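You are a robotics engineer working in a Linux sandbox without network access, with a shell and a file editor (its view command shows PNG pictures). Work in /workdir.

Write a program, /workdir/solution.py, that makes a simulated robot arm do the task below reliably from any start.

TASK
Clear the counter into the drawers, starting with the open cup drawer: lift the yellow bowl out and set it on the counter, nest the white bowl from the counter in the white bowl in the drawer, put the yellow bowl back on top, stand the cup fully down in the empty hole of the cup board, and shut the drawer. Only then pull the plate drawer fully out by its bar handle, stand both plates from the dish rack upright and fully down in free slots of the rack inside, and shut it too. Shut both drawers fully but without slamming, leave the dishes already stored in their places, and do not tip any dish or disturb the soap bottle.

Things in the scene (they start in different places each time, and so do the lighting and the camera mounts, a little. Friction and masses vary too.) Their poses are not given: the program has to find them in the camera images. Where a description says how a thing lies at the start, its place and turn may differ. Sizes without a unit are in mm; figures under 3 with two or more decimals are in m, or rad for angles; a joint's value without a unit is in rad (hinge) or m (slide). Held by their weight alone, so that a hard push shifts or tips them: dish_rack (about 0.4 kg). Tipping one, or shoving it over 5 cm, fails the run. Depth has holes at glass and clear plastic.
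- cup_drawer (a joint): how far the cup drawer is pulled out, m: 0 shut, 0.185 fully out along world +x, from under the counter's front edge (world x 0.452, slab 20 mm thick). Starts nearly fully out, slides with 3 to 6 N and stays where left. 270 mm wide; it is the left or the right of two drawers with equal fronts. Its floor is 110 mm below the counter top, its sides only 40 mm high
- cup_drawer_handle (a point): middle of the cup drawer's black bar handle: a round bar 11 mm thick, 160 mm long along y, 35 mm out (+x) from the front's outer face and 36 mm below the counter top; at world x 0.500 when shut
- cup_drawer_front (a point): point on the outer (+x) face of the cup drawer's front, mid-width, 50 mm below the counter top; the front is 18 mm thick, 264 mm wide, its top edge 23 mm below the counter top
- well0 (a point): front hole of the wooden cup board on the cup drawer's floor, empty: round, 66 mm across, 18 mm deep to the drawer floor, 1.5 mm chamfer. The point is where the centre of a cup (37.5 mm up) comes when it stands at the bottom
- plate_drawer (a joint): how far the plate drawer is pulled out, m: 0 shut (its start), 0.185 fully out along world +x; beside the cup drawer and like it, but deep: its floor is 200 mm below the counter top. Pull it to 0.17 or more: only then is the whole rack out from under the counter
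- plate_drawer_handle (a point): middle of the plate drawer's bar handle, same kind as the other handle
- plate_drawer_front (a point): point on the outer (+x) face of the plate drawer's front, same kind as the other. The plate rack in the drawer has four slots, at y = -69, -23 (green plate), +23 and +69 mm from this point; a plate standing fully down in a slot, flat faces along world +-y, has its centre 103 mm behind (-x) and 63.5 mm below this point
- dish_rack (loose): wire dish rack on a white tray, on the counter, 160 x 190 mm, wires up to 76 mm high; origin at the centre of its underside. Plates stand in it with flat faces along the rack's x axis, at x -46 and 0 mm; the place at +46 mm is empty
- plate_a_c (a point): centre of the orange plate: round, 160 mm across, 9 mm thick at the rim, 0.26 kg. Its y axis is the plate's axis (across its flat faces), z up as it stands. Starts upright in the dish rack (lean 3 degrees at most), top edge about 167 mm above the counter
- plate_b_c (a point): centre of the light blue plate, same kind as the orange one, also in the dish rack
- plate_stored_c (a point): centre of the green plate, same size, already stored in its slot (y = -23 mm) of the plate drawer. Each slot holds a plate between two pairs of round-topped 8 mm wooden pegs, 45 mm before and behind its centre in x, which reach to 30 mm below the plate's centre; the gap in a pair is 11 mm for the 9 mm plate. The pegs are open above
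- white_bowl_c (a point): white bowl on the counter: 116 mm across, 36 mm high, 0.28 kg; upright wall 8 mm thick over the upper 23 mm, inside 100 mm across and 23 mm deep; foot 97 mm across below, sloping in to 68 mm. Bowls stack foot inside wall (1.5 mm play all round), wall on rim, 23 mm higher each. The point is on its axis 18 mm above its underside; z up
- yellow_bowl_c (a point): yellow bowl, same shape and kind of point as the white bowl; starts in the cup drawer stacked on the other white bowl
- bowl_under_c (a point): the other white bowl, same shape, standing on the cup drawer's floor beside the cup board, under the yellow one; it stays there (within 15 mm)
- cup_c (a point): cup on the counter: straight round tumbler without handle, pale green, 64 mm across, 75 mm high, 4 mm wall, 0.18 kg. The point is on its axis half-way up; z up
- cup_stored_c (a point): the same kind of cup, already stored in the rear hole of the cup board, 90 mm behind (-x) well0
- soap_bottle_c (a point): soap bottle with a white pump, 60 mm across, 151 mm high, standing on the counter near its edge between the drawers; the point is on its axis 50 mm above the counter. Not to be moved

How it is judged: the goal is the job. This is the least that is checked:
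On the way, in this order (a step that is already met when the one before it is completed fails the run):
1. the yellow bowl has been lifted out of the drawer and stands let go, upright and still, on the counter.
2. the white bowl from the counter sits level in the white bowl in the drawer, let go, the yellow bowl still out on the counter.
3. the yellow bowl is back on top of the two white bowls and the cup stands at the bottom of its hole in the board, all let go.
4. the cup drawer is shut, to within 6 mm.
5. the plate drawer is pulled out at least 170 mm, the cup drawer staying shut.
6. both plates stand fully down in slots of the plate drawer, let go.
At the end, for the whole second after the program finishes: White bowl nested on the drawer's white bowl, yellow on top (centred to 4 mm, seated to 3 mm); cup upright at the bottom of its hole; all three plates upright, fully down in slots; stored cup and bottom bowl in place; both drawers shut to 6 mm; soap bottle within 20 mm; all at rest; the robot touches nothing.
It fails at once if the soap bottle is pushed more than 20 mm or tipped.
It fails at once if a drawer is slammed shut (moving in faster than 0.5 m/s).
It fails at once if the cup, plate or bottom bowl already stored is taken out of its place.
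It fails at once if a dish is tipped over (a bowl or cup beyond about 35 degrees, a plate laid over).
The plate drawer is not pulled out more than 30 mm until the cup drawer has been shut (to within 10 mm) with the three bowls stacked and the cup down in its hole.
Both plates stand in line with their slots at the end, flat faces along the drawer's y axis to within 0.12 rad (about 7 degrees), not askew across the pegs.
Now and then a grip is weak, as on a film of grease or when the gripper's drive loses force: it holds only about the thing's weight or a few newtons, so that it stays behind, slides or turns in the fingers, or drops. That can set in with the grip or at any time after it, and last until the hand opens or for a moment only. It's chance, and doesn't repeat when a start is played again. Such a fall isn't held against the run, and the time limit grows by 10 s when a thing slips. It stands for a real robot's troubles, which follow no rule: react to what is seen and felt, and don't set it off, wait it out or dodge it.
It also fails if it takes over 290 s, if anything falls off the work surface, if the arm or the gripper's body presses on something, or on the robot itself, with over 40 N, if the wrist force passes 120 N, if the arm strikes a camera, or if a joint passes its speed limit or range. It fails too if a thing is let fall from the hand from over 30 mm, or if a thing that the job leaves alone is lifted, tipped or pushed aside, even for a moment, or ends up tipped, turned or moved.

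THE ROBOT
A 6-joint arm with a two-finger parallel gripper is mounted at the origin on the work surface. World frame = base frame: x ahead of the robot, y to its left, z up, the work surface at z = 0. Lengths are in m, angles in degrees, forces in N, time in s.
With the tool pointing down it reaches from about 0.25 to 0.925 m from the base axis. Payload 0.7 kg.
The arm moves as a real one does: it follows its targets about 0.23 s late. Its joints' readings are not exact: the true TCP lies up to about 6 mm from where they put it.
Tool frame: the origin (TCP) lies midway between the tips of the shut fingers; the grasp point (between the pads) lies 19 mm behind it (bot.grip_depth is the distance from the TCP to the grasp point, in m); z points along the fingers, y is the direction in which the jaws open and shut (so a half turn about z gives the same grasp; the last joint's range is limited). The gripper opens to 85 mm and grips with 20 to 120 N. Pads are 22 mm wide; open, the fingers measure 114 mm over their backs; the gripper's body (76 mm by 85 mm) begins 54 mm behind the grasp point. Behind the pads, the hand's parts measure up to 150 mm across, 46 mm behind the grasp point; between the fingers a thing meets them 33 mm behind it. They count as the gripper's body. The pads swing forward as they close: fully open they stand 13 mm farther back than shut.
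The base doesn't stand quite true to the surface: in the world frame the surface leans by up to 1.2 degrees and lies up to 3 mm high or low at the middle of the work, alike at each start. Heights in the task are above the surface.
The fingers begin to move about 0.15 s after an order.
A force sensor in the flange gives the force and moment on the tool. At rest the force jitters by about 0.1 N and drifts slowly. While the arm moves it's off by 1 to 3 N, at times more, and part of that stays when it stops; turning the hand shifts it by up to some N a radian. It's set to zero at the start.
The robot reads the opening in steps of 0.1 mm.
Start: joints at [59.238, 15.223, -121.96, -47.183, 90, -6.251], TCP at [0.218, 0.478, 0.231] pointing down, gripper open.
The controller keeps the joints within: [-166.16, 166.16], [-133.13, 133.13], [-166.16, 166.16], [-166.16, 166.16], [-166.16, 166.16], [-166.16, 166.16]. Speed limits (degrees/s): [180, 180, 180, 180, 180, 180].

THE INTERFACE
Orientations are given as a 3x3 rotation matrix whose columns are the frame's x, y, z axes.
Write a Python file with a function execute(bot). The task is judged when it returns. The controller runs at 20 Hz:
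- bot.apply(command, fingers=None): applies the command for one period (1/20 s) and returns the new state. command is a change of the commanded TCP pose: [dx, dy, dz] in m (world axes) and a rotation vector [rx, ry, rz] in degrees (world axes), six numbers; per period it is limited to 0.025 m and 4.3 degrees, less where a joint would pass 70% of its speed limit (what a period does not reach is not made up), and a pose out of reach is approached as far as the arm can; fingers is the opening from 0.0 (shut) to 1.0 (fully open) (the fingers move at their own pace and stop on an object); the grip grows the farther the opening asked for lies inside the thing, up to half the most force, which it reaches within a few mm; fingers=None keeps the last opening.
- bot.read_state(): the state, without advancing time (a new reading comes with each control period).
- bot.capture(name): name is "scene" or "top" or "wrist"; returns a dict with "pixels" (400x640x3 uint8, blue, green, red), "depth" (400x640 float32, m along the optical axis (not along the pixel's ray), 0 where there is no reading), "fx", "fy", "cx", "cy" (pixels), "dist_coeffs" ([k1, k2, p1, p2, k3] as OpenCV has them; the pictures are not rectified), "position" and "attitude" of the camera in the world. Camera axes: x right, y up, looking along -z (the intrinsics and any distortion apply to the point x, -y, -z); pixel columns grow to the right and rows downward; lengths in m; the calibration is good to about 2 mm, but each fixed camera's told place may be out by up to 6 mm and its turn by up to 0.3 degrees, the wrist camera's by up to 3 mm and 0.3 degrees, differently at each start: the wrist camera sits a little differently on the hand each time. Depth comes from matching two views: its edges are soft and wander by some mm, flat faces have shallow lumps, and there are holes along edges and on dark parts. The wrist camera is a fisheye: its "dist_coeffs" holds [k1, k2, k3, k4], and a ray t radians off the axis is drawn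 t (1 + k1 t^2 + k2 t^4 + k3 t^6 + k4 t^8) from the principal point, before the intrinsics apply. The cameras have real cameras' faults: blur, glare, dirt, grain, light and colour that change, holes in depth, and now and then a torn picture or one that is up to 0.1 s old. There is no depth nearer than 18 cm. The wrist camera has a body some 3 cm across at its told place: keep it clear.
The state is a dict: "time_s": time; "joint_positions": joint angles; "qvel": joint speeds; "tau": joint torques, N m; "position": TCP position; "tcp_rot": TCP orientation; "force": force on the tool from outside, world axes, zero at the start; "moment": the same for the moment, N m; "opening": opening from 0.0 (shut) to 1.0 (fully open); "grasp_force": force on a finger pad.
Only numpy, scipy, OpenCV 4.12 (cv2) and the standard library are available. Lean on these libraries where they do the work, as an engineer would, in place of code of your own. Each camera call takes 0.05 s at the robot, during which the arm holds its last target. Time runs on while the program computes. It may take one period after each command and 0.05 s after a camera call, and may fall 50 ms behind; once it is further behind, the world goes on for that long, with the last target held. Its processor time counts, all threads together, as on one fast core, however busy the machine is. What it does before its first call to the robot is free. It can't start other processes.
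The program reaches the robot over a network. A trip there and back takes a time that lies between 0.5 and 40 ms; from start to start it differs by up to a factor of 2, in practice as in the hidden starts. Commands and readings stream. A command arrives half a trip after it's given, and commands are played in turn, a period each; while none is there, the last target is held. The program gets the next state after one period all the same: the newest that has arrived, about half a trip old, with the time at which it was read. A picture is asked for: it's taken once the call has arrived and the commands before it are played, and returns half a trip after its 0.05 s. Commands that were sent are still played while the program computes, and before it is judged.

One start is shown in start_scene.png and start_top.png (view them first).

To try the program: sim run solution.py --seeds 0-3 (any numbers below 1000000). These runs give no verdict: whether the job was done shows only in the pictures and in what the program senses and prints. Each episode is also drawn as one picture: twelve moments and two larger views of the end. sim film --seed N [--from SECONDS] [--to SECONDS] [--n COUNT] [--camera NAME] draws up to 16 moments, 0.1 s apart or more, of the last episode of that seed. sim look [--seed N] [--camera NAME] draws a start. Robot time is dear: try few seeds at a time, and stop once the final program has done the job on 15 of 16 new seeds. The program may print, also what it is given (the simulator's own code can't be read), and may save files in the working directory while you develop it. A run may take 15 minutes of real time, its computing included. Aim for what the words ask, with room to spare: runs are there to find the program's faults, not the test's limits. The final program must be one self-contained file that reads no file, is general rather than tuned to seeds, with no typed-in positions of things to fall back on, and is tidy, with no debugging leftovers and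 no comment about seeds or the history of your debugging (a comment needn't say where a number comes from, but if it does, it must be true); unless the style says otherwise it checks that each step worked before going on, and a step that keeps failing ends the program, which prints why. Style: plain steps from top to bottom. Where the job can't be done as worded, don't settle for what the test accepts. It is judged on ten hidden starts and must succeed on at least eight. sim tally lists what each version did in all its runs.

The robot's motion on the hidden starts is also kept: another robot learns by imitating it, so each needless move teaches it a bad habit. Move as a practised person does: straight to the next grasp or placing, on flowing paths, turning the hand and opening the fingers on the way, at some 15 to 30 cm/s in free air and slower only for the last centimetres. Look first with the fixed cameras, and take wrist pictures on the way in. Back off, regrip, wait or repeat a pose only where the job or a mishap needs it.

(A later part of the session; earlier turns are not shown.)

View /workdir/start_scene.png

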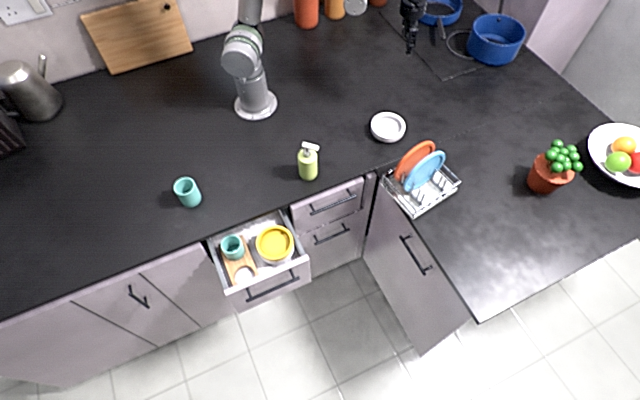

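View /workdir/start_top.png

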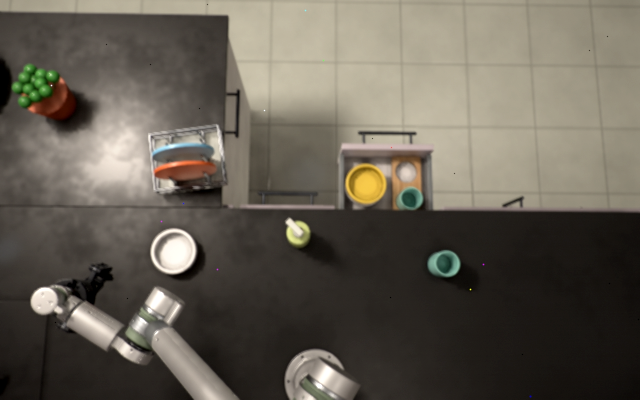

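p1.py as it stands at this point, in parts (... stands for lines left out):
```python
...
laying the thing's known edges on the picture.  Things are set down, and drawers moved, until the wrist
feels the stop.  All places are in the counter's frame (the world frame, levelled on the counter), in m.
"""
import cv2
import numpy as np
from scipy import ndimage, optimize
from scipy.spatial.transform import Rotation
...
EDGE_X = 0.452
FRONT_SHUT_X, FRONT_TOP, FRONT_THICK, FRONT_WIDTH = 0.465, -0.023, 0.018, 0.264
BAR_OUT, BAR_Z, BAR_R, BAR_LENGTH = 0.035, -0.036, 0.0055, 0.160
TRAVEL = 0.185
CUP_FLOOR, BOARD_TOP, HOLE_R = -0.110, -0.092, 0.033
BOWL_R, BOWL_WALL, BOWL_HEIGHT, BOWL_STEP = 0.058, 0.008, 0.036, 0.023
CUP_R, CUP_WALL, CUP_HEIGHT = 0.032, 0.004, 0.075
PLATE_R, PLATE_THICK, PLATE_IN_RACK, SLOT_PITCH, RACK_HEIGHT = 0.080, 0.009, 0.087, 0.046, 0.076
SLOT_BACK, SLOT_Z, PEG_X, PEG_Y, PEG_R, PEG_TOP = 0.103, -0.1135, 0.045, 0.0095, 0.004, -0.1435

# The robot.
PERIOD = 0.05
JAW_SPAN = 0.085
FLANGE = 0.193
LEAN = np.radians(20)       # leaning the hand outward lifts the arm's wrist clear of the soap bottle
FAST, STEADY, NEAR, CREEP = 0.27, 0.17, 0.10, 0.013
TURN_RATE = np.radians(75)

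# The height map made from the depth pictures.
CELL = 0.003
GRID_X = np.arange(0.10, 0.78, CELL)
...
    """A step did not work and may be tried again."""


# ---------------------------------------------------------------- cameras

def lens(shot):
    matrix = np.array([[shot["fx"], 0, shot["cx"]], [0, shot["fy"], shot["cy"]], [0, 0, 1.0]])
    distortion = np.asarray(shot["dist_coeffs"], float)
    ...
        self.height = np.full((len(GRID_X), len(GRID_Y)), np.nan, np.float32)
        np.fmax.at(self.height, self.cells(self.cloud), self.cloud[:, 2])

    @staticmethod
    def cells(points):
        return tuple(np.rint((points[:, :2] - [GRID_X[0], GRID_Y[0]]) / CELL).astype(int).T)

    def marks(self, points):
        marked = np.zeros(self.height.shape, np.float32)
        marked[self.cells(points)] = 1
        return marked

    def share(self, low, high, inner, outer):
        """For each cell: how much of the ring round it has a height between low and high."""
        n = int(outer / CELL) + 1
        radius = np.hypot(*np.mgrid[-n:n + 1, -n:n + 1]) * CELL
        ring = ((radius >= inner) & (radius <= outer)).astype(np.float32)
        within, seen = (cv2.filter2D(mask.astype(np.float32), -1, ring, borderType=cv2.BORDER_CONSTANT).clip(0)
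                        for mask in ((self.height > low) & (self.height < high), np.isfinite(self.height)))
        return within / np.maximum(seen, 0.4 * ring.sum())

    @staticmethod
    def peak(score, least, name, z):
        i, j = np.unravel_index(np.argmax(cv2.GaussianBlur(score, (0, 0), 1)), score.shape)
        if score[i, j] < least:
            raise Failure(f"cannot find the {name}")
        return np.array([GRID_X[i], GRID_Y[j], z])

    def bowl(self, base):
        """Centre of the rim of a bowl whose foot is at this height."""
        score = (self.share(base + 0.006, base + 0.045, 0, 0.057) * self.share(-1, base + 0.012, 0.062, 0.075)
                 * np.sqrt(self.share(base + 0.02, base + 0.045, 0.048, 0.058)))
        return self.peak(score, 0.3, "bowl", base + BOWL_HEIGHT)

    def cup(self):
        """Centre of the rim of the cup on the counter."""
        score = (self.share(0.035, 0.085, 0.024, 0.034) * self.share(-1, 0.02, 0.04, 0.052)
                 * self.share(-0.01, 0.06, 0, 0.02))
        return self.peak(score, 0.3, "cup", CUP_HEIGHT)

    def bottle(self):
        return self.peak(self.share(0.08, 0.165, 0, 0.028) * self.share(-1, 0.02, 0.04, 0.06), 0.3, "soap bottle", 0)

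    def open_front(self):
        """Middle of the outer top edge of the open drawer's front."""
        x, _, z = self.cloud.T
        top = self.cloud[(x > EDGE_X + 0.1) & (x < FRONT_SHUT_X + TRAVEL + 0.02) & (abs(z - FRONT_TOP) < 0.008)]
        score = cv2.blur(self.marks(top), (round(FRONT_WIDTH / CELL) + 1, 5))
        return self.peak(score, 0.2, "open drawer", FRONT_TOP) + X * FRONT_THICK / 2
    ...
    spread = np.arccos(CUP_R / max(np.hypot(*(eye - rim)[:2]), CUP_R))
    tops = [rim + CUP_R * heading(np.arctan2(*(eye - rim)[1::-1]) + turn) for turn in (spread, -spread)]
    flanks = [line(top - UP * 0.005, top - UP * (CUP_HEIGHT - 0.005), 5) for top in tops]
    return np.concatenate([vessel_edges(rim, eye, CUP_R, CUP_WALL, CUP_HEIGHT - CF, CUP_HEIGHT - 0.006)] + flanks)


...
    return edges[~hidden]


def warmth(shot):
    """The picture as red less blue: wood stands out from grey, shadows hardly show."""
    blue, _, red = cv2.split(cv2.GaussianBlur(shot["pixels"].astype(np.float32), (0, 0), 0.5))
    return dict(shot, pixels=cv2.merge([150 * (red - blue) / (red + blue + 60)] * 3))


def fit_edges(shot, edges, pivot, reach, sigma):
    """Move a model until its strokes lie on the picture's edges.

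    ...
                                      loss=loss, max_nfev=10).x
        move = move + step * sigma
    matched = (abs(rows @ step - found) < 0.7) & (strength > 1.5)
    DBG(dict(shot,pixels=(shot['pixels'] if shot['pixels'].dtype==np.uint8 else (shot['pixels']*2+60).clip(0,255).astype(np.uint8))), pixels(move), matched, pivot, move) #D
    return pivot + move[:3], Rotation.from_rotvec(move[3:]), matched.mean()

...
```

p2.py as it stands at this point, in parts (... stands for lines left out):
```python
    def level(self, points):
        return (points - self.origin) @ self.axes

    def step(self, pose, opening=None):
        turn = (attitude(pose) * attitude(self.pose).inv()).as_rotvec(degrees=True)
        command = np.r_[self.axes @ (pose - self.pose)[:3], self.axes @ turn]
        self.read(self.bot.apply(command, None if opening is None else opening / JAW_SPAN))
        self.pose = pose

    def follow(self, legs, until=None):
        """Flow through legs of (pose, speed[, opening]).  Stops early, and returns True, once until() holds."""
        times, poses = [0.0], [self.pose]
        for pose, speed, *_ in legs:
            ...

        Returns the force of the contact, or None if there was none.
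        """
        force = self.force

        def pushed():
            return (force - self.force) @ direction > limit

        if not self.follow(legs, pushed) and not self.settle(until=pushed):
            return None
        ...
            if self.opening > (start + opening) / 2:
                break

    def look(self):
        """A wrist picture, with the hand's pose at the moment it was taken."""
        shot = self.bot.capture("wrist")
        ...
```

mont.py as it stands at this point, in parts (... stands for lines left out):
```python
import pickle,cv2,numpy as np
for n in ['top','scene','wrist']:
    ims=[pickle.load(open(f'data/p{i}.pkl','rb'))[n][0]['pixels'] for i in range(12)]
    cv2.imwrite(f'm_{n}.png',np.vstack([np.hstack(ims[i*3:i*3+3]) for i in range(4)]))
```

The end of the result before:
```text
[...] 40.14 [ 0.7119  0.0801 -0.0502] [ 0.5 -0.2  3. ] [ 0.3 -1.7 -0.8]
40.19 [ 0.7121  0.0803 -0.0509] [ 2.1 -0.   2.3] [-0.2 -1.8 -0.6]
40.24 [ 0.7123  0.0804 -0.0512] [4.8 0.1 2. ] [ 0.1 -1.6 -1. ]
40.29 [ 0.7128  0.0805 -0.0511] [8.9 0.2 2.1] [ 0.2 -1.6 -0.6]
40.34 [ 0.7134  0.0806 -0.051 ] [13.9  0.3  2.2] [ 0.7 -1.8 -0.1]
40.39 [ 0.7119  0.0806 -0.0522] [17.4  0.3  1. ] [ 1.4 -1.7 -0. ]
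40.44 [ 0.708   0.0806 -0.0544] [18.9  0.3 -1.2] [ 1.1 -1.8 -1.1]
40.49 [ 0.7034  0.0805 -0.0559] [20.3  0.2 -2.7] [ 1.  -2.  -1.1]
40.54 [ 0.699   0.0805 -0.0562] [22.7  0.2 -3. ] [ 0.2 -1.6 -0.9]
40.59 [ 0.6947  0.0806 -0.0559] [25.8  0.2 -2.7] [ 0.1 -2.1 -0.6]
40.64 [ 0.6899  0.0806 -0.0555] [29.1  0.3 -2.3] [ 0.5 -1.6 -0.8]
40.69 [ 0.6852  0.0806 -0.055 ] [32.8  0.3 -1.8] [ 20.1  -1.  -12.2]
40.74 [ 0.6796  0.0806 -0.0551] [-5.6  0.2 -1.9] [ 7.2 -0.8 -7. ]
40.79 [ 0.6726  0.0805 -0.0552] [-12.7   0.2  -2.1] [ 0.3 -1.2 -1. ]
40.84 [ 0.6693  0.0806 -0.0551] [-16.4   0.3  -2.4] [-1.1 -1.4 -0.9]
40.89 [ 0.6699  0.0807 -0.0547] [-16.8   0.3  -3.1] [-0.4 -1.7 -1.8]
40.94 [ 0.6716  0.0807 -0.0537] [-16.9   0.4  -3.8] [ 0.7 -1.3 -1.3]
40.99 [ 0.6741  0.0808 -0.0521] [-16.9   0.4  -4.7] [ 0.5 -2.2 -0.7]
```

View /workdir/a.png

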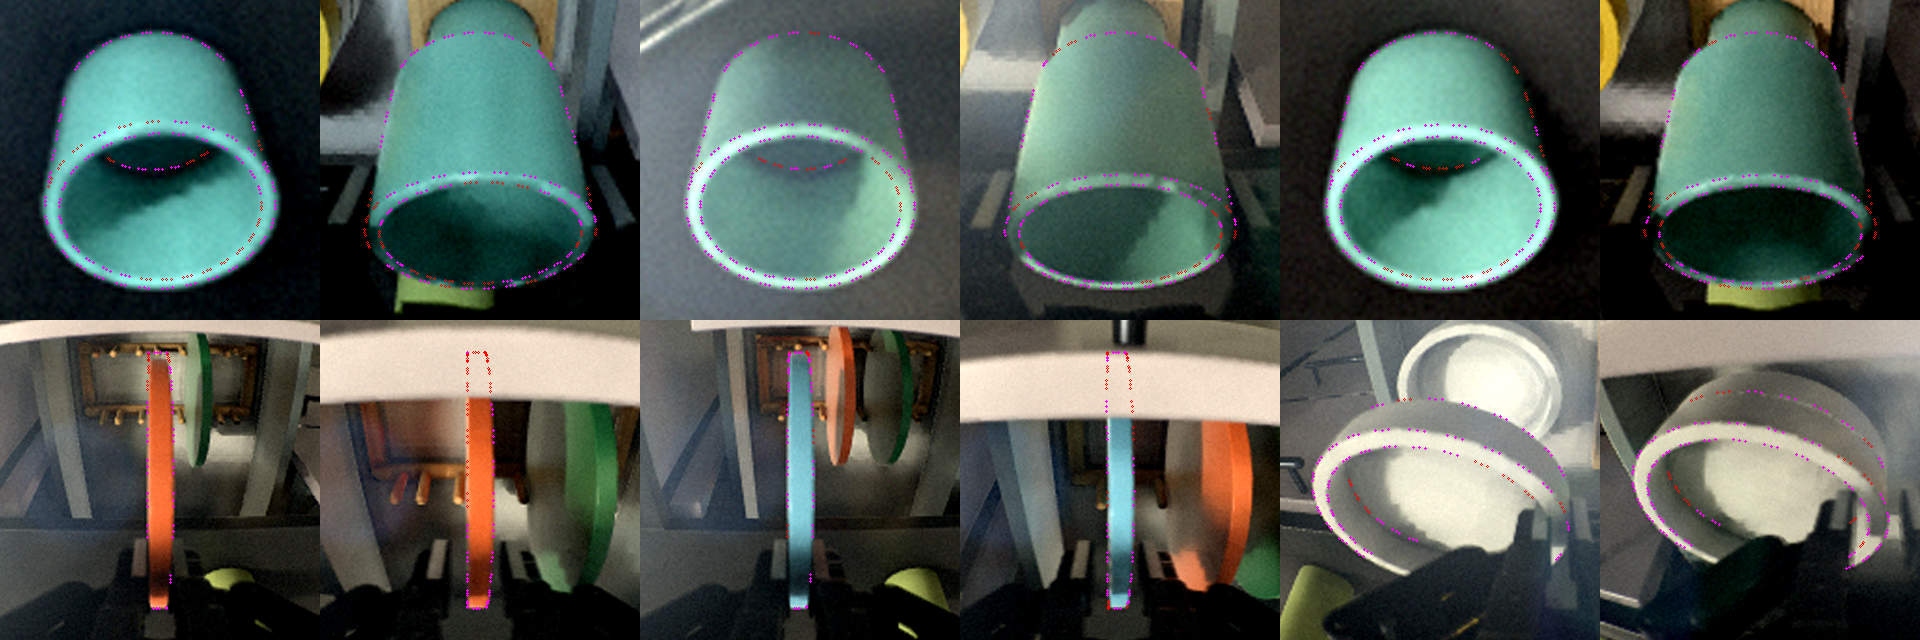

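```bash
cd /workdir; python3 - <<'E'
import re
s=open('p1.py').read()
s=s.replace("CUP_HEIGHT - CF","CUP_HEIGHT - 0.003")
a=s.index("def warmth"); b=s.index("def fit_edges")
s=s[:a]+'''def by_colour(shot):
    """The picture with its shading mostly divided out, so that changes of colour count and shadows hardly do."""
    pixels = cv2.GaussianBlur(shot["pixels"].astype(np.float32), (0, 0), 0.5)
    grey = cv2.transform(pixels, np.full((3, 3), 1 / 3))
    return dict(shot, pixels=200 * (pixels - grey) / (grey + 30) + 0.15 * grey)


'''+s[b:]
s=s.replace("(shot['pixels']*2+60)","(shot['pixels']+100)")
a=s.index("    @staticmethod\n    def peak"); b=s.index("    def bottle")
s=s[:a]+'''    @staticmethod
    def peak(score, least, name, z):
        i, j = np.unravel_index(np.argmax(cv2.GaussianBlur(score, (0, 0), 1)), score.shape)
        if score[i, j] < least:
            raise Failure(f"cannot find the {name}")
        return np.array([GRID_X[i], GRID_Y[j], z])

    def bowl_score(self, base):
        return (self.share(base + 0.006, base + 0.045, 0, 0.057) * self.share(-1, base + 0.012, 0.062, 0.075)
                * np.sqrt(self.share(base + 0.02, base + 0.045, 0.048, 0.058)))

    def cup_score(self, base):
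        return (self.share(base + 0.035, base + 0.085, 0.024, 0.034) * self.share(-1, base + 0.025, 0.04, 0.052)
                * np.sqrt(self.share(base - 0.01, base + 0.06, 0, 0.02)))

    def vessel(self, name, kind, bases, others=()):
        """Centre of the rim of a bowl or cup whose foot is at one of these heights, and that is none of the others."""
        scores = [(self.bowl_score if kind is BOWL else self.cup_score)(base) for base in bases]
        for score, base in zip(scores, bases):
            for x, y, z in others:
                if base + kind.height < z + 0.015:
                    score[np.hypot(GRID_X[:, None] - x, GRID_Y - y) < kind.radius] = 0
        best = np.argmax(np.max(scores, axis=(1, 2)))
        return self.peak(scores[best], 0.3, name, bases[best] + kind.height)

'''+s[b:]
s=s.replace("(x > EDGE_X + 0.1) &","(x > FRONT_SHUT_X + 0.015) &")
s=s.replace("SLOT_BACK, SLOT_Z, PEG_X, PEG_Y, PEG_R, PEG_TOP = 0.103, -0.1135, 0.045, 0.0095, 0.004, -0.1435","SLOT_BACK, SLOT_Z, INNER_SLOT, OUTER_SLOT = 0.103, -0.1135, 0.023, 0.069")
s=s.replace("FLANGE = 0.193\n","")
s=s.replace("TURN_RATE = np.radians(75)","TURN_RATE = np.radians(75)\nTRIES = 4\nGOOD_MATCH = 0.45           # share of a model's strokes that must lie on edges in the picture")
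open('p1.py','w').write(s)

s=open('p2.py').read()
a=s.index("    def step("); b=s.index("    def follow")
s=s[:a]+'''    def step(self, pose, opening=None):
        pose = pose + (self.pose - pose) * (1 - 0.02 / max(np.linalg.norm((pose - self.pose)[:3]), 0.02))
        turn = (attitude(pose) * attitude(self.pose).inv()).as_rotvec(degrees=True)
        command = np.r_[self.axes @ (pose - self.pose)[:3], self.axes @ turn]
        self.read(self.bot.apply(command, None if opening is None else opening / JAW_SPAN))
        self.pose = pose

'''+s[b:]
s=s.replace('''        force = self.force

        def pushed():
            return (force - self.force) @ direction > limit
''','''        force, pushes = self.force, [0.0]

        def pushed():
            pushes.append((force - self.force) @ direction)
            return min(pushes[-2:]) > limit or pushes[-1] > 2.2 * limit
''')
s=s.replace('''    def look(self):''','''    def cloud(self, camera):
        return self.level(point_cloud(steady_depth(self.bot, camera)))

    def look(self):''')
open('p2.py','w').write(s)

s=open('p3.py').read()
s=s[:s.index("class Dish:")]+'''class Dish:
    """One dish and where it was last known to stand.  A plate also has the heading of its axis."""

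    def __init__(self, name, kind, point, angle=0.0):
        self.name, self.kind, self.point, self.angle = name, kind, point, angle


# ---------------------------------------------------------------- the skills

class Worker:
    def __init__(self, arm, obstacles, dishes, bottle):
        self.arm, self.obstacles, self.dishes, self.bottle = arm, obstacles, dishes, bottle
        self.way_out = arm.pose     # the pose at which the hand is clear of what it last worked on

    def leave_by(self, z, x=0.0):
        self.way_out = shifted(self.arm.pose, [x, 0, max(z - self.arm.pose[2], 0)])

    def travel(self, goal, balls, opening=None, level=-1.0, then=(), until=None):
        """Go to the goal, coming in no lower than level, and on through further legs."""
        over = shifted(goal, UP * max(level - goal[2], 0))
        legs = [(self.way_out, STEADY), *self.obstacles.route(self.way_out, over, balls, opening), (goal, STEADY), *then]
        stopped = self.arm.follow(legs, until)
        self.way_out = self.arm.pose
        return stopped

    def locate(self, name, model, guess, flat, reach=0.018, turn=(0, 0, 0), tint=dict, shot=None):
        """Refine a place with the wrist camera.

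        flat is a level face near it, as (height over the place, inner and outer radius): its depth gives the height.
        """
        for _ in range(3):
            shot = shot or self.arm.look()
            level = flat_height(shot, guess + UP * flat[0], *flat[1:])
            point = guess if level is None else np.r_[guess[:2], level - flat[0]]
            edges = past_hand(model(point, shot["position"]), shot)
            sigma = [0.01, 0.01, 0.004 if level is None else 0.0007, *turn]
            point, rotation, match = fit_edges(tint(shot), edges, point, (reach, reach, 0), sigma)
            LOG(name, point, point - guess, rotation.as_rotvec(degrees=True).round(1), round(match, 2)) #D
            if match > GOOD_MATCH:
                return point, rotation
            self.arm.settle()
            shot = None
        raise NotSeen(f"the wrist camera does not find the {name}")

    def search(self, find):
        """Rise for a view, and look with each camera in turn for something that is not where it was."""
        self.travel(np.r_[self.way_out[:2], max(self.way_out[2], 0.19), self.way_out[3:]], hand_balls(JAW_SPAN))
        self.arm.settle()
        for camera in ("wrist", "scene", "top"):
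            try:
                return find(HeightMap(self.arm.cloud(camera)))
            except Failure as error:
                failure = error
        raise failure

    # ---- picking up

    def best_yaw(self, kind, point):
        """The heading for a grasp on the counter that leaves the hand room and needs the least turning."""
        yaws = np.arctan2(point[1], point[0]) + np.radians(np.arange(-100, 101, 5))
        poses = np.array([kind.grasp(point, yaw) for yaw in yaws])
        room = self.obstacles.clearance(poses, hand_balls(kind.opening))
        cost = abs(yaws) + 200 * (0.025 - room).clip(0) + 10 * (np.hypot(poses[:, 0], poses[:, 1]) < 0.27)
        LOG('yaw', np.degrees(yaws[cost.argmin()]).round(), room[cost.argmin()].round(3)) #D
        return yaws[cost.argmin()]

    def aim_at_vessel(self, dish):
        """Go over a bowl or cup and look.  Returns the grasp, and the height at which the dish will be clear."""
        kind, in_drawer = dish.kind, dish.point[2] < 0.02
        self.obstacles.remove(dish.point, kind.radius)
        yaw = 0.0 if in_drawer else self.best_yaw(kind, dish.point)
        self.travel(shifted(kind.grasp(dish.point, yaw), UP * 0.09), hand_balls(kind.opening), kind.opening, 0.04)
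        flat = (-BOWL_STEP, 0, 0.04) if kind is BOWL else (-CUP_HEIGHT, 0.04, 0.12)
        dish.point, _ = self.locate(dish.name, kind.edges, dish.point, flat, 0.021, (0.01, 0.01, 0))
        return kind.grasp(dish.point, yaw), kind.height - kind.offset[2] + 0.04

    def aim_at_plate(self, dish):
        """Go over a plate and look.  Returns the grasp, and the height at which the plate will be clear."""
        hover = shifted(PLATE.grasp(dish.point, dish.angle + np.pi / 2), UP * 0.08)
        self.travel(hover, hand_balls(PLATE.opening), PLATE.opening, 0.05)
        axis = heading(dish.angle)
        counter = (-PLATE_IN_RACK if dish.point[2] > 0 else -SLOT_Z, 0.12, 0.25)
        dish.point, turn = self.locate(dish.name, lambda centre, eye: plate_edges(centre, eye, axis, -0.01),
                                       dish.point, counter, turn=(0.03, 0.03, 0.05))
        dish.angle += turn.as_rotvec()[2]
        self.obstacles.remove_plate(dish.point, heading(dish.angle))
        grasp = shifted(PLATE.grasp(dish.point, dish.angle + np.pi / 2), turn.apply(UP * 0.06) * [1, 1, 0])
        return grasp, max(grasp[2] + 0.11, 0.18)

    def pick(self, dish):
        arm, kind = self.arm, dish.kind
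        grasp, clear = self.aim_at_plate(dish) if kind is PLATE else self.aim_at_vessel(dish)
        push = arm.feel([(shifted(grasp, UP * 0.035), STEADY), (grasp, NEAR)], -UP, 8)
        self.leave_by(clear)
        if push is not None:
            raise Mishap(f"the fingers struck the {dish.name}")
        for _ in range(2):
            arm.close()
            LOG('closed', arm.opening, arm.grip, arm.force) #D
            if abs(arm.opening - kind.width) < 0.004 and arm.grip > 25:
                return
            arm.release(kind.opening)
        raise Mishap(f"the fingers get no firm hold of the {dish.name}")

    # ---- carrying and setting down

    def holding(self, dish):
        return self.arm.opening > dish.kind.width - 0.004 and self.arm.grip > 0.5

    def carry(self, dish, goal, level=-1.0):
        """Carry a dish to the goal.  Returns a picture from there, and the dish's place and turn in the hand."""
        arm, kind = self.arm, dish.kind
        clear = self.way_out[2]
        if self.travel(goal, kind.loaded_hand, level=level, until=lambda: arm.opening < kind.width - 0.004):
            self.leave_by(min(clear, dish.point[2] + 0.1))
            raise Mishap(f"the {dish.name} slipped out of the fingers")
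        arm.settle()
        shot = arm.look()
        tint, tilt = (by_colour, [0.01, 0, 0.01]) if kind is PLATE else (dict, [0.03, 0.03, 0])
        usual = shot["tcp"] + kind.offset
        for slid in (0, 0.012):
            guess = usual - UP * slid
            edges = past_hand(kind.edges(guess, shot["position"]), shot)
            reach = (0.015, 0.003, 0.018) if kind is PLATE else (0.006, 0.0045, 0.006)
            point, turn, match = fit_edges(tint(shot), edges, guess, reach, [0.005] * 3 + tilt)
            LOG('in hand', dish.name, point - usual, turn.as_rotvec(degrees=True).round(1), round(match, 2), arm.opening, arm.grip) #D
            if match > GOOD_MATCH and turn.magnitude() < np.radians(5):
                return shot, point - shot["tcp"], turn
        self.leave_by(level)
        raise Askew(f"the {dish.name} has shifted in the fingers")

    def lower(self, dish, goal, legs, slack):
        """Lower a dish by the legs, then on to the goal until it rests; where it catches, ease it aside."""
        arm = self.arm
        for limit in (5, 7, 9, 9):
            push = arm.feel(legs + [(shifted(goal, -UP * 0.008), CREEP)], -UP, limit)
            LOG('lower', arm.tcp - goal[:3], push) #D
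            if push is None or arm.tcp[2] < goal[2] + slack:
                return
            goal = shifted(goal, unit(push * [1, 1, 0]) * 0.0012)
            legs = [(np.r_[goal[:2], arm.tcp[2] + 0.002, goal[3:]], CREEP)]
        self.leave_by(max(goal[2] + 0.11, 0.06))
        raise Mishap(f"the {dish.name} does not go down")

    def let_go(self, dish, place, opening, model):
        """Open the fingers, and see that the dish stands in its place."""
        arm = self.arm
        arm.release(opening)
        dish.point = place
        self.leave_by(max(arm.tcp[2] + 0.06, 0.03))
        reach, sigma = (0.0045, 0.0045, 0.0045), [0.003, 0.003, 0.003, 0.03, 0.03, 0]
        if dish.kind is PLATE:
            reach, sigma = (0, 0.0045, 0.021), [0.001, 0.003, 0.01, 0.03, 0, 0.02]
        for _ in range(3):
            shot = arm.look()
            point, turn, match = fit_edges(shot, past_hand(model(place, shot["position"]), shot), place, reach, sigma)
            LOG('let go', dish.name, point, point - place, turn.as_rotvec(degrees=True).round(1), round(match, 2)) #D
            if match > GOOD_MATCH and abs(point - place).max() < 0.007 and turn.magnitude() < np.radians(5):
                return
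            arm.settle()
        raise Mishap(f"the {dish.name} does not stand as it should")

    def free_spot(self, kind, near):
        """A place on the counter, near and not across the bottle, with room for a bowl or cup and the hand."""
        spots = np.array([[x, y, self.bottle[2] + kind.height] for x in np.arange(0.25, EDGE_X - 0.07, 0.02)
                          for y in np.arange(-0.45, 0.45, 0.02) if np.hypot(x, y - kind.offset[1]) > 0.28])
        across = (spots[:, 1] - self.bottle[1]) * (near[1] - self.bottle[1]) < 0
        spots = spots[np.argsort(np.linalg.norm(spots - near, axis=1) + 0.15 * across)]
        for batch in np.array_split(spots, 20):
            room = self.obstacles.clearance(np.array([kind.grasp(spot) for spot in batch]), kind.loaded_hand)
            if room.max() > 0.03:
                return batch[np.argmax(room > 0.03)]
        raise Failure("there is no free place on the counter")

    def put_on_counter(self, dish):
        kind, arm = dish.kind, self.arm
        spot = self.free_spot(kind, dish.point)
        _, offset, _ = self.carry(dish, shifted(kind.grasp(spot), UP * 0.045))
        goal = pose_at(spot - offset)
        self.lower(dish, goal, [(shifted(goal, UP * 0.009), NEAR)], 0.012)
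        self.obstacles.add(spot, kind.radius)
        self.let_go(dish, spot, kind.opening, kind.edges)

    def nest(self, dish, under, front):
        shot, offset, _ = self.carry(dish, shifted(BOWL.grasp(under.point), UP * 0.125), 0.05)
        held = shot["tcp"] + offset

        def model(rim, eye):
            edges = past_front(bowl_edges(rim, eye), eye, front)
            return edges[np.hypot(*(at_height(edges, eye, held[2] - BOWL_STEP) - held)[:, :2].T) > BOWL_R + 0.004]

        with contextlib.suppress(NotSeen):      # white on white may not show; it is then taken to be where it was left
            under.point, _ = self.locate(under.name, model, under.point, (-BOWL_STEP, 0, 0.04), 0.006, shot=shot)
        place = under.point + UP * BOWL_STEP
        goal = pose_at(place - offset)
        self.lower(dish, goal, [(shifted(goal, UP * 0.04), STEADY), (shifted(goal, UP * 0.008), NEAR)], 0.004)
        self.let_go(dish, place, BOWL.opening, bowl_edges)

    def stand_in_hole(self, dish, hole, front):
        shot, offset, turn = self.carry(dish, pose_at(np.r_[hole[:2] - [0.055, 0], 0.055]), 0.08)
        depth = BOARD_TOP - CUP_FLOOR
        hole, _ = self.locate("hole", lambda mouth, eye: past_front(hole_edges(mouth, eye), eye, front), hole,
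                              (-depth, 0, 0.026), 0.015, tint=by_colour, shot=shot)
        goal = pose_at(hole - UP * depth - offset + turn.apply(UP * CUP_HEIGHT))
        legs = [(shifted(goal, UP * 0.105), STEADY), (shifted(goal, UP * (depth + 0.006)), NEAR)]
        self.lower(dish, goal, legs, 0.006)
        self.let_go(dish, hole + UP * (CUP_HEIGHT - depth), 0.08,
                    lambda rim, eye: past_front(cup_edges(rim, eye), eye, front))

    def roomy_slots(self, front):
        """The free inner slot, and the outer slot beside it unless the other leaves the hand more room."""
        poses = np.array([PLATE.grasp(slot_centre(front, y)) for y in (OUTER_SLOT, -OUTER_SLOT)])
        near, far = self.obstacles.clearance(poses, hand_balls(PLATE.opening))
        LOG('slots', near, far) #D
        return INNER_SLOT, OUTER_SLOT if near > min(far, 0.015) else -OUTER_SLOT

    def stand_in_slot(self, dish, front, slot_y):
        back = -X * 0.005       # the middle of the gap between the counter's edge and the drawer's front
        hover = shifted(PLATE.grasp(slot_centre(front, slot_y)), back + UP * 0.16)
        shot, offset, tilt = self.carry(dish, hover, hover[2] + 0.07)
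        self.leave_by(hover[2] + 0.07)
        front, turn = self.locate("drawer front", front_edges, front, (0, 0.01, 0.12), turn=(0, 0, 0.02), shot=shot)
        place = front + turn.apply(slot_centre(front, slot_y) - front)
        twist = (turn * tilt.inv()).as_rotvec()[2]
        sway = tilt.apply(-UP * 0.06) * Y
        goal = pose_at(place - Rotation.from_euler("z", twist).apply(offset) - sway, twist)
        legs = [(shifted(goal, back + UP * 0.135), NEAR), (shifted(goal, back + UP * 0.075), STEADY),
                (shifted(goal, UP * 0.046), NEAR), (shifted(goal, UP * 0.028), 2 * CREEP),
                (shifted(goal, UP * 0.009), NEAR / 2)]
        self.lower(dish, goal, legs, 0.008)
        dish.angle = twist - np.pi / 2
        self.let_go(dish, place, PLATE.opening, lambda centre, eye: past_front(plate_edges(centre, eye), eye, front))

    # ---- moving a dish, whatever happens on the way

    def set_aside(self, dish):
        """Set down a bowl or cup that sits askew in the fingers, to take it afresh."""
        kind, arm = dish.kind, self.arm
        dish.point = self.free_spot(kind, arm.tcp)
        goal = kind.grasp(dish.point)
        self.travel(shifted(goal, UP * 0.07), kind.loaded_hand, level=0.09)
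        arm.feel([(shifted(goal, UP * 0.04), NEAR), (shifted(goal, -UP * 0.008), 2 * CREEP)], -UP, 6)
        arm.release(kind.opening)
        self.leave_by(arm.tcp[2] + 0.06)

    def find_again(self, dish):
        if dish.kind is PLATE:
            raise Failure(f"the {dish.name} has fallen and does not stand where it could be gripped")
        others = [other.point for other in self.dishes if other is not dish and other.kind is dish.kind]
        bases = [0.0, *np.arange(CUP_FLOOR, CUP_FLOOR + 0.06, BOWL_STEP / 2)]
        dish.point = self.search(lambda seen: seen.vessel(dish.name, dish.kind, bases, others))
        LOG('found again', dish.point) #D

    def move(self, dish, put, *place):
        held = False
        for _ in range(TRIES + 1):
            try:
                if not held:
                    self.pick(dish)
                return put(dish, *place)
            except Mishap as mishap:
                print("Trying again:", mishap)
                _R[0].capture('wrist'); _R[0].capture('scene') #D
                held = self.holding(dish)
                if held and isinstance(mishap, Askew) and dish.kind is not PLATE:
                    self.set_aside(dish)
                    held = False
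                elif not held:
                    strayed = np.hypot(*(self.arm.tcp - dish.point)[:2]) > np.hypot(*dish.kind.offset[:2]) + 0.03
                    if strayed or isinstance(mishap, NotSeen):
                        self.find_again(dish)
        raise Failure(f"the {dish.name} could not be put in its place")

    # ---- the drawers

    def shut(self, front):
        """Push a drawer home by its bar with the shut fingers."""
        arm = self.arm
        touch = pose_at(front + [BAR_OUT + 0.012, 0, BAR_Z - FRONT_TOP - 0.014])
        home = shifted(touch, X * (FRONT_SHUT_X - front[0]))
        legs = [(self.way_out, STEADY), (shifted(touch, [0.025, 0, 0.07]), FAST, 0.0), (shifted(touch, X * 0.02), STEADY),
                (shifted(touch, X * 0.008), NEAR), (shifted(touch, -X * 0.008), NEAR / 2), (shifted(home, X * 0.012), STEADY)]
        for limit in (14, 20):
            push = arm.feel(legs + [(shifted(home, -X * 0.02), CREEP)], -X, limit)
            LOG('shut', arm.tcp - home[:3], push) #D
            if push is not None and abs(arm.tcp[0] - home[0]) < 0.012:
                self.leave_by(0.02, 0.04)
                return
            legs = [(shifted(home, X * 0.012), NEAR / 2)] if arm.tcp[0] > home[0] + 0.012 else []
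        arm.follow([(shifted(arm.pose, [0.04, 0, 0.07]), NEAR)])
        raise Failure("the drawer does not go home")

    def pull(self, front):
        """Pull the plate drawer out to its stop by the bar.  Returns where its front then is."""
        arm, opening = self.arm, 0.028
        to_bar, to_tcp = np.array([BAR_OUT, 0, BAR_Z - FRONT_TOP]), np.array([-0.004, 0, -0.012])
        out_x = front[0] + TRAVEL
        for _ in range(TRIES):
            hover = pose_at(front + to_bar + to_tcp + UP * 0.08, np.pi / 2, 0, LEAN)
            self.travel(hover, hand_balls(opening), opening)
            try:
                bar, _ = self.locate("handle", bar_edges, front + to_bar, (-BAR_Z, 0.055, 0.16), 0.021)
                if out_x - front[0] > TRAVEL - 0.01:
                    out_x = bar[0] - BAR_OUT + TRAVEL
                front, grasp = bar - to_bar, np.r_[bar + to_tcp, hover[3:]]
                if arm.feel([(shifted(grasp, UP * 0.04), STEADY), (grasp, NEAR)], -UP, 8) is not None:
                    raise Mishap("the fingers struck the handle")
                arm.close(2 * BAR_R - 0.001)
                LOG('closed', arm.opening, arm.grip, arm.force) #D
                out = shifted(grasp, X * (out_x - front[0]))
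                push = arm.feel([(shifted(out, -X * 0.005), STEADY), (shifted(out, X * 0.045), CREEP)], X, 13)
                LOG('pull', arm.tcp - out[:3], push) #D
                pulled_out = push is not None and arm.tcp[0] > out[0] - 0.008
                arm.release(opening)
                if not pulled_out:
                    raise Mishap("the drawer did not come out to its stop")
                self.leave_by(0.02)
                return np.r_[out_x, front[1:]]
            except Mishap as mishap:
                print("Trying again:", mishap)
                self.leave_by(0.03)
                with contextlib.suppress(Failure):      # a front that is not seen standing out is still shut
                    front = np.r_[self.search(HeightMap.open_front)[0], front[1:]]
        raise Failure("the plate drawer could not be pulled out")


def slot_centre(front, slot_y):
    return front + [-SLOT_BACK, slot_y, SLOT_Z - FRONT_TOP]


# ---------------------------------------------------------------- the job

def clear_counter(bot):
    # Find everything with the top camera.
    cloud = point_cloud(steady_depth(bot, "top"))
    arm = Arm(bot, *counter_frame(cloud))
    seen = HeightMap(arm.level(cloud))
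    bottle, cup_front = seen.bottle(), seen.open_front()
    hole = seen.hole(cup_front)
    yellow = Dish("yellow bowl", BOWL, seen.vessel("yellow bowl", BOWL, [CUP_FLOOR + BOWL_STEP]))
    white = Dish("white bowl", BOWL, seen.vessel("white bowl", BOWL, [0.0]))
    bottom = Dish("bottom bowl", BOWL, yellow.point - UP * BOWL_STEP)
    cup = Dish("cup", CUP, seen.vessel("cup", CUP, [0.0]))
    stored_cup = Dish("stored cup", CUP, hole + [-STORED_CUP_BACK, 0, CUP_FLOOR + CUP_HEIGHT - BOARD_TOP])
    centres, angle = seen.plates(bottle)
    plates = [Dish("plate", PLATE, centre, angle) for centre in centres[::-1]]
    dishes = [white, bottom, cup, stored_cup, *plates]
    worker = Worker(arm, Obstacles(seen.columns()), dishes + [yellow], bottle)

    # The first wrist picture, over the yellow bowl, shows how far the top camera and the arm disagree.
    mapped = yellow.point
    aim = worker.aim_at_vessel(yellow)
    bias = yellow.point - mapped
    for place in (bottle, cup_front, hole, worker.obstacles.columns, *(dish.point for dish in dishes)):
        place += bias

    # The cup drawer.
    worker.move(yellow, worker.put_on_counter, aim=aim)
    worker.move(white, worker.nest, bottom, cup_front)
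    worker.move(yellow, worker.nest, white, cup_front)
    worker.move(cup, worker.stand_in_hole, hole, cup_front)
    worker.shut(cup_front)

    # The plate drawer lies beside it, on the side of the soap bottle.
    beside = np.sign(bottle[1] - cup_front[1]) * (DRAWER_WIDTH + 0.01)
    plate_front = worker.pull(np.array([FRONT_SHUT_X, cup_front[1] + beside, cup_front[2]]))
    for plate, slot_y in zip(plates, worker.roomy_slots(plate_front)):
        worker.move(plate, worker.stand_in_slot, plate_front, slot_y)
    worker.shut(plate_front)
    arm.follow([(worker.way_out, STEADY)])
    arm.settle()


def execute(bot):
    try:
        clear_counter(bot)
        print("Done.")
    except (Failure, Mishap) as error:
        print("Stopped:", error)
        _R[0].capture('wrist'); _R[0].capture('scene') #D
'''
s=s.replace('''    def pick(self, dish):
        arm, kind = self.arm, dish.kind
        grasp, clear = self.aim_at_plate(dish) if kind is PLATE else self.aim_at_vessel(dish)
''','''    def pick(self, dish, aim=None):
        arm, kind = self.arm, dish.kind
        grasp, clear = aim or (self.aim_at_plate if kind is PLATE else self.aim_at_vessel)(dish)
''').replace("def move(self, dish, put, *place):","def move(self, dish, put, *place, aim=None):").replace('''                    self.pick(dish)
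''','''                    self.pick(dish, aim)
''').replace("held = self.holding(dish)","held, aim = self.holding(dish), None")
open('p3.py','w').write(s)
s=open('p1.py').read()
s=s.replace('''

# ---------------------------------------------------------------- cameras''','''

class NotSeen(Mishap):
    """A thing is not where it was expected."""


class Askew(Mishap):
    """A dish has moved in the fingers."""


# ---------------------------------------------------------------- cameras''')
s=s.replace("import cv2\n","import contextlib\n\nimport cv2\n")
s=s.replace("TRAVEL = 0.185\nCUP_FLOOR, BOARD_TOP, HOLE_R = -0.110, -0.092, 0.033","DRAWER_WIDTH, TRAVEL = 0.270, 0.185\nCUP_FLOOR, BOARD_TOP, HOLE_R, STORED_CUP_BACK = -0.110, -0.092, 0.033, 0.090")
open('p1.py','w').write(s)
E
cat > a.py <<'E'
exec(open('off.py').read())
for i in range(12):
    d=pickle.load(open(f'data/p{i}.pkl','rb'))
    A,o=counter_frame(point_cloud(d['top'][0]))
    for n in ('top','scene'):
        s=HeightMap((point_cloud(d[n][0])-o)@A)
        r=[]
        for f in (lambda:s.open_front(),lambda:s.vessel('y',BOWL,[-.087]),lambda:s.vessel('w',BOWL,[0]),lambda:s.vessel('c',CUP,[0])):
            try: r.append(f()[:2].round(3))
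            except Failure as e: r.append(str(e))
        print(i,n,*r)
W=levelled(11072)
for t in (57.5,67.8):
    w=min(W,key=lambda w:abs(w['t']-t));u=w['tcp']+PLATE.offset;p,r,m=fit_edges(by_colour(w),past_hand(plate_edges(u,w['position']),w),u,(.015,.003,.018),[.005]*3+[.01,0,0.01]);print('plate',p-u,r.as_rotvec(degrees=True).round(1),round(m,2))
for k,t in ((11072,33.7),(65035,33.6),(43018,34.1)):
    W=levelled(k);w=min(W,key=lambda w:abs(w['t']-t));f=[f for f in load(k)[2] if abs(f[5]-t)<.15][-1];g=f[3];e=w['position']
    p,r,m=fit_edges(by_colour(w),past_front(hole_edges(g,e),e,g+[.063,0,.069]),g,(.015,.015,0),[.01,.01,.0005,0,0,0]);print(p,g+f[4][:3],m)
show()
E
python3 a.py
```

```text
0 top [ 0.646 -0.204] [ 0.541 -0.144] [0.391 0.408] [ 0.403 -0.186]
0 scene [ 0.643 -0.21 ] [ 0.526 -0.147] [0.376 0.405] [ 0.388 -0.183]
1 top [ 0.646 -0.201] [ 0.541 -0.147] [ 0.37  -0.279] [0.4   0.357]
1 scene cannot find the open drawer [ 0.529 -0.141] [ 0.355 -0.27 ] [0.379 0.36 ]
2 top [0.643 0.075] [0.538 0.132] [ 0.331 -0.279] [0.316 0.309]
2 scene [0.649 0.072] [0.532 0.138] [ 0.325 -0.273] [0.313 0.318]
3 top [ 0.64  -0.201] [ 0.535 -0.144] [ 0.331 -0.297] [0.334 0.357]
3 scene [ 0.646 -0.204] [ 0.526 -0.144] cannot find the w [0.325 0.348]
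4 top [0.634 0.09 ] [0.532 0.144] [0.289 0.369] [ 0.382 -0.228]
4 scene [0.649 0.075] [0.532 0.138] [0.292 0.36 ] [ 0.379 -0.237]
5 top [0.64  0.081] [0.535 0.138] [ 0.328 -0.348] [0.379 0.207]
5 scene [0.646 0.069] [0.529 0.129] [ 0.331 -0.351] [0.373 0.201]
6 top [0.64  0.087] [0.538 0.147] [0.391 0.411] [ 0.376 -0.399]
6 scene [0.652 0.081] [0.535 0.147] [0.388 0.402] [ 0.376 -0.396]
7 top [0.643 0.081] [0.541 0.138] [0.385 0.294] [ 0.349 -0.408]
7 scene [0.646 0.078] [0.529 0.144] [0.382 0.288] [ 0.34  -0.396]
8 top [0.64  0.081] [0.532 0.138] [0.379 0.294] [ 0.379 -0.255]
8 scene cannot find the open drawer [0.538 0.141] cannot find the w [ 0.379 -0.252]
9 top [0.649 0.087] [0.544 0.147] [0.331 0.348] [ 0.364 -0.375]
9 scene [0.646 0.087] [0.529 0.147] [0.322 0.348] [ 0.349 -0.369]
10 top [0.643 0.084] [0.535 0.147] [ 0.352 -0.303] [0.349 0.276]
10 scene [0.649 0.087] [0.535 0.153] [ 0.349 -0.297] [0.346 0.288]
11 top [ 0.634 -0.201] [ 0.532 -0.144] [0.37  0.393] [ 0.388 -0.378]
11 scene [ 0.646 -0.21 ] [ 0.529 -0.15 ] [0.367 0.378] [ 0.388 -0.381]
plate [-0.0008  0.     -0.0011] [ 0.1  0.  -0.3] 0.9
plate [ 0.0014  0.0001 -0.0025] [ 0.2 -0.  -0.2] 0.93
[ 0.5754 -0.2685 -0.1009] [ 0.5755 -0.2685 -0.1006] 0.8888888888888888
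[ 0.5771  0.0138 -0.097 ] [ 0.5771  0.0138 -0.0971] 1.0
[ 0.5765  0.0169 -0.0946] [ 0.57    0.0165 -0.0949] 0.96
```

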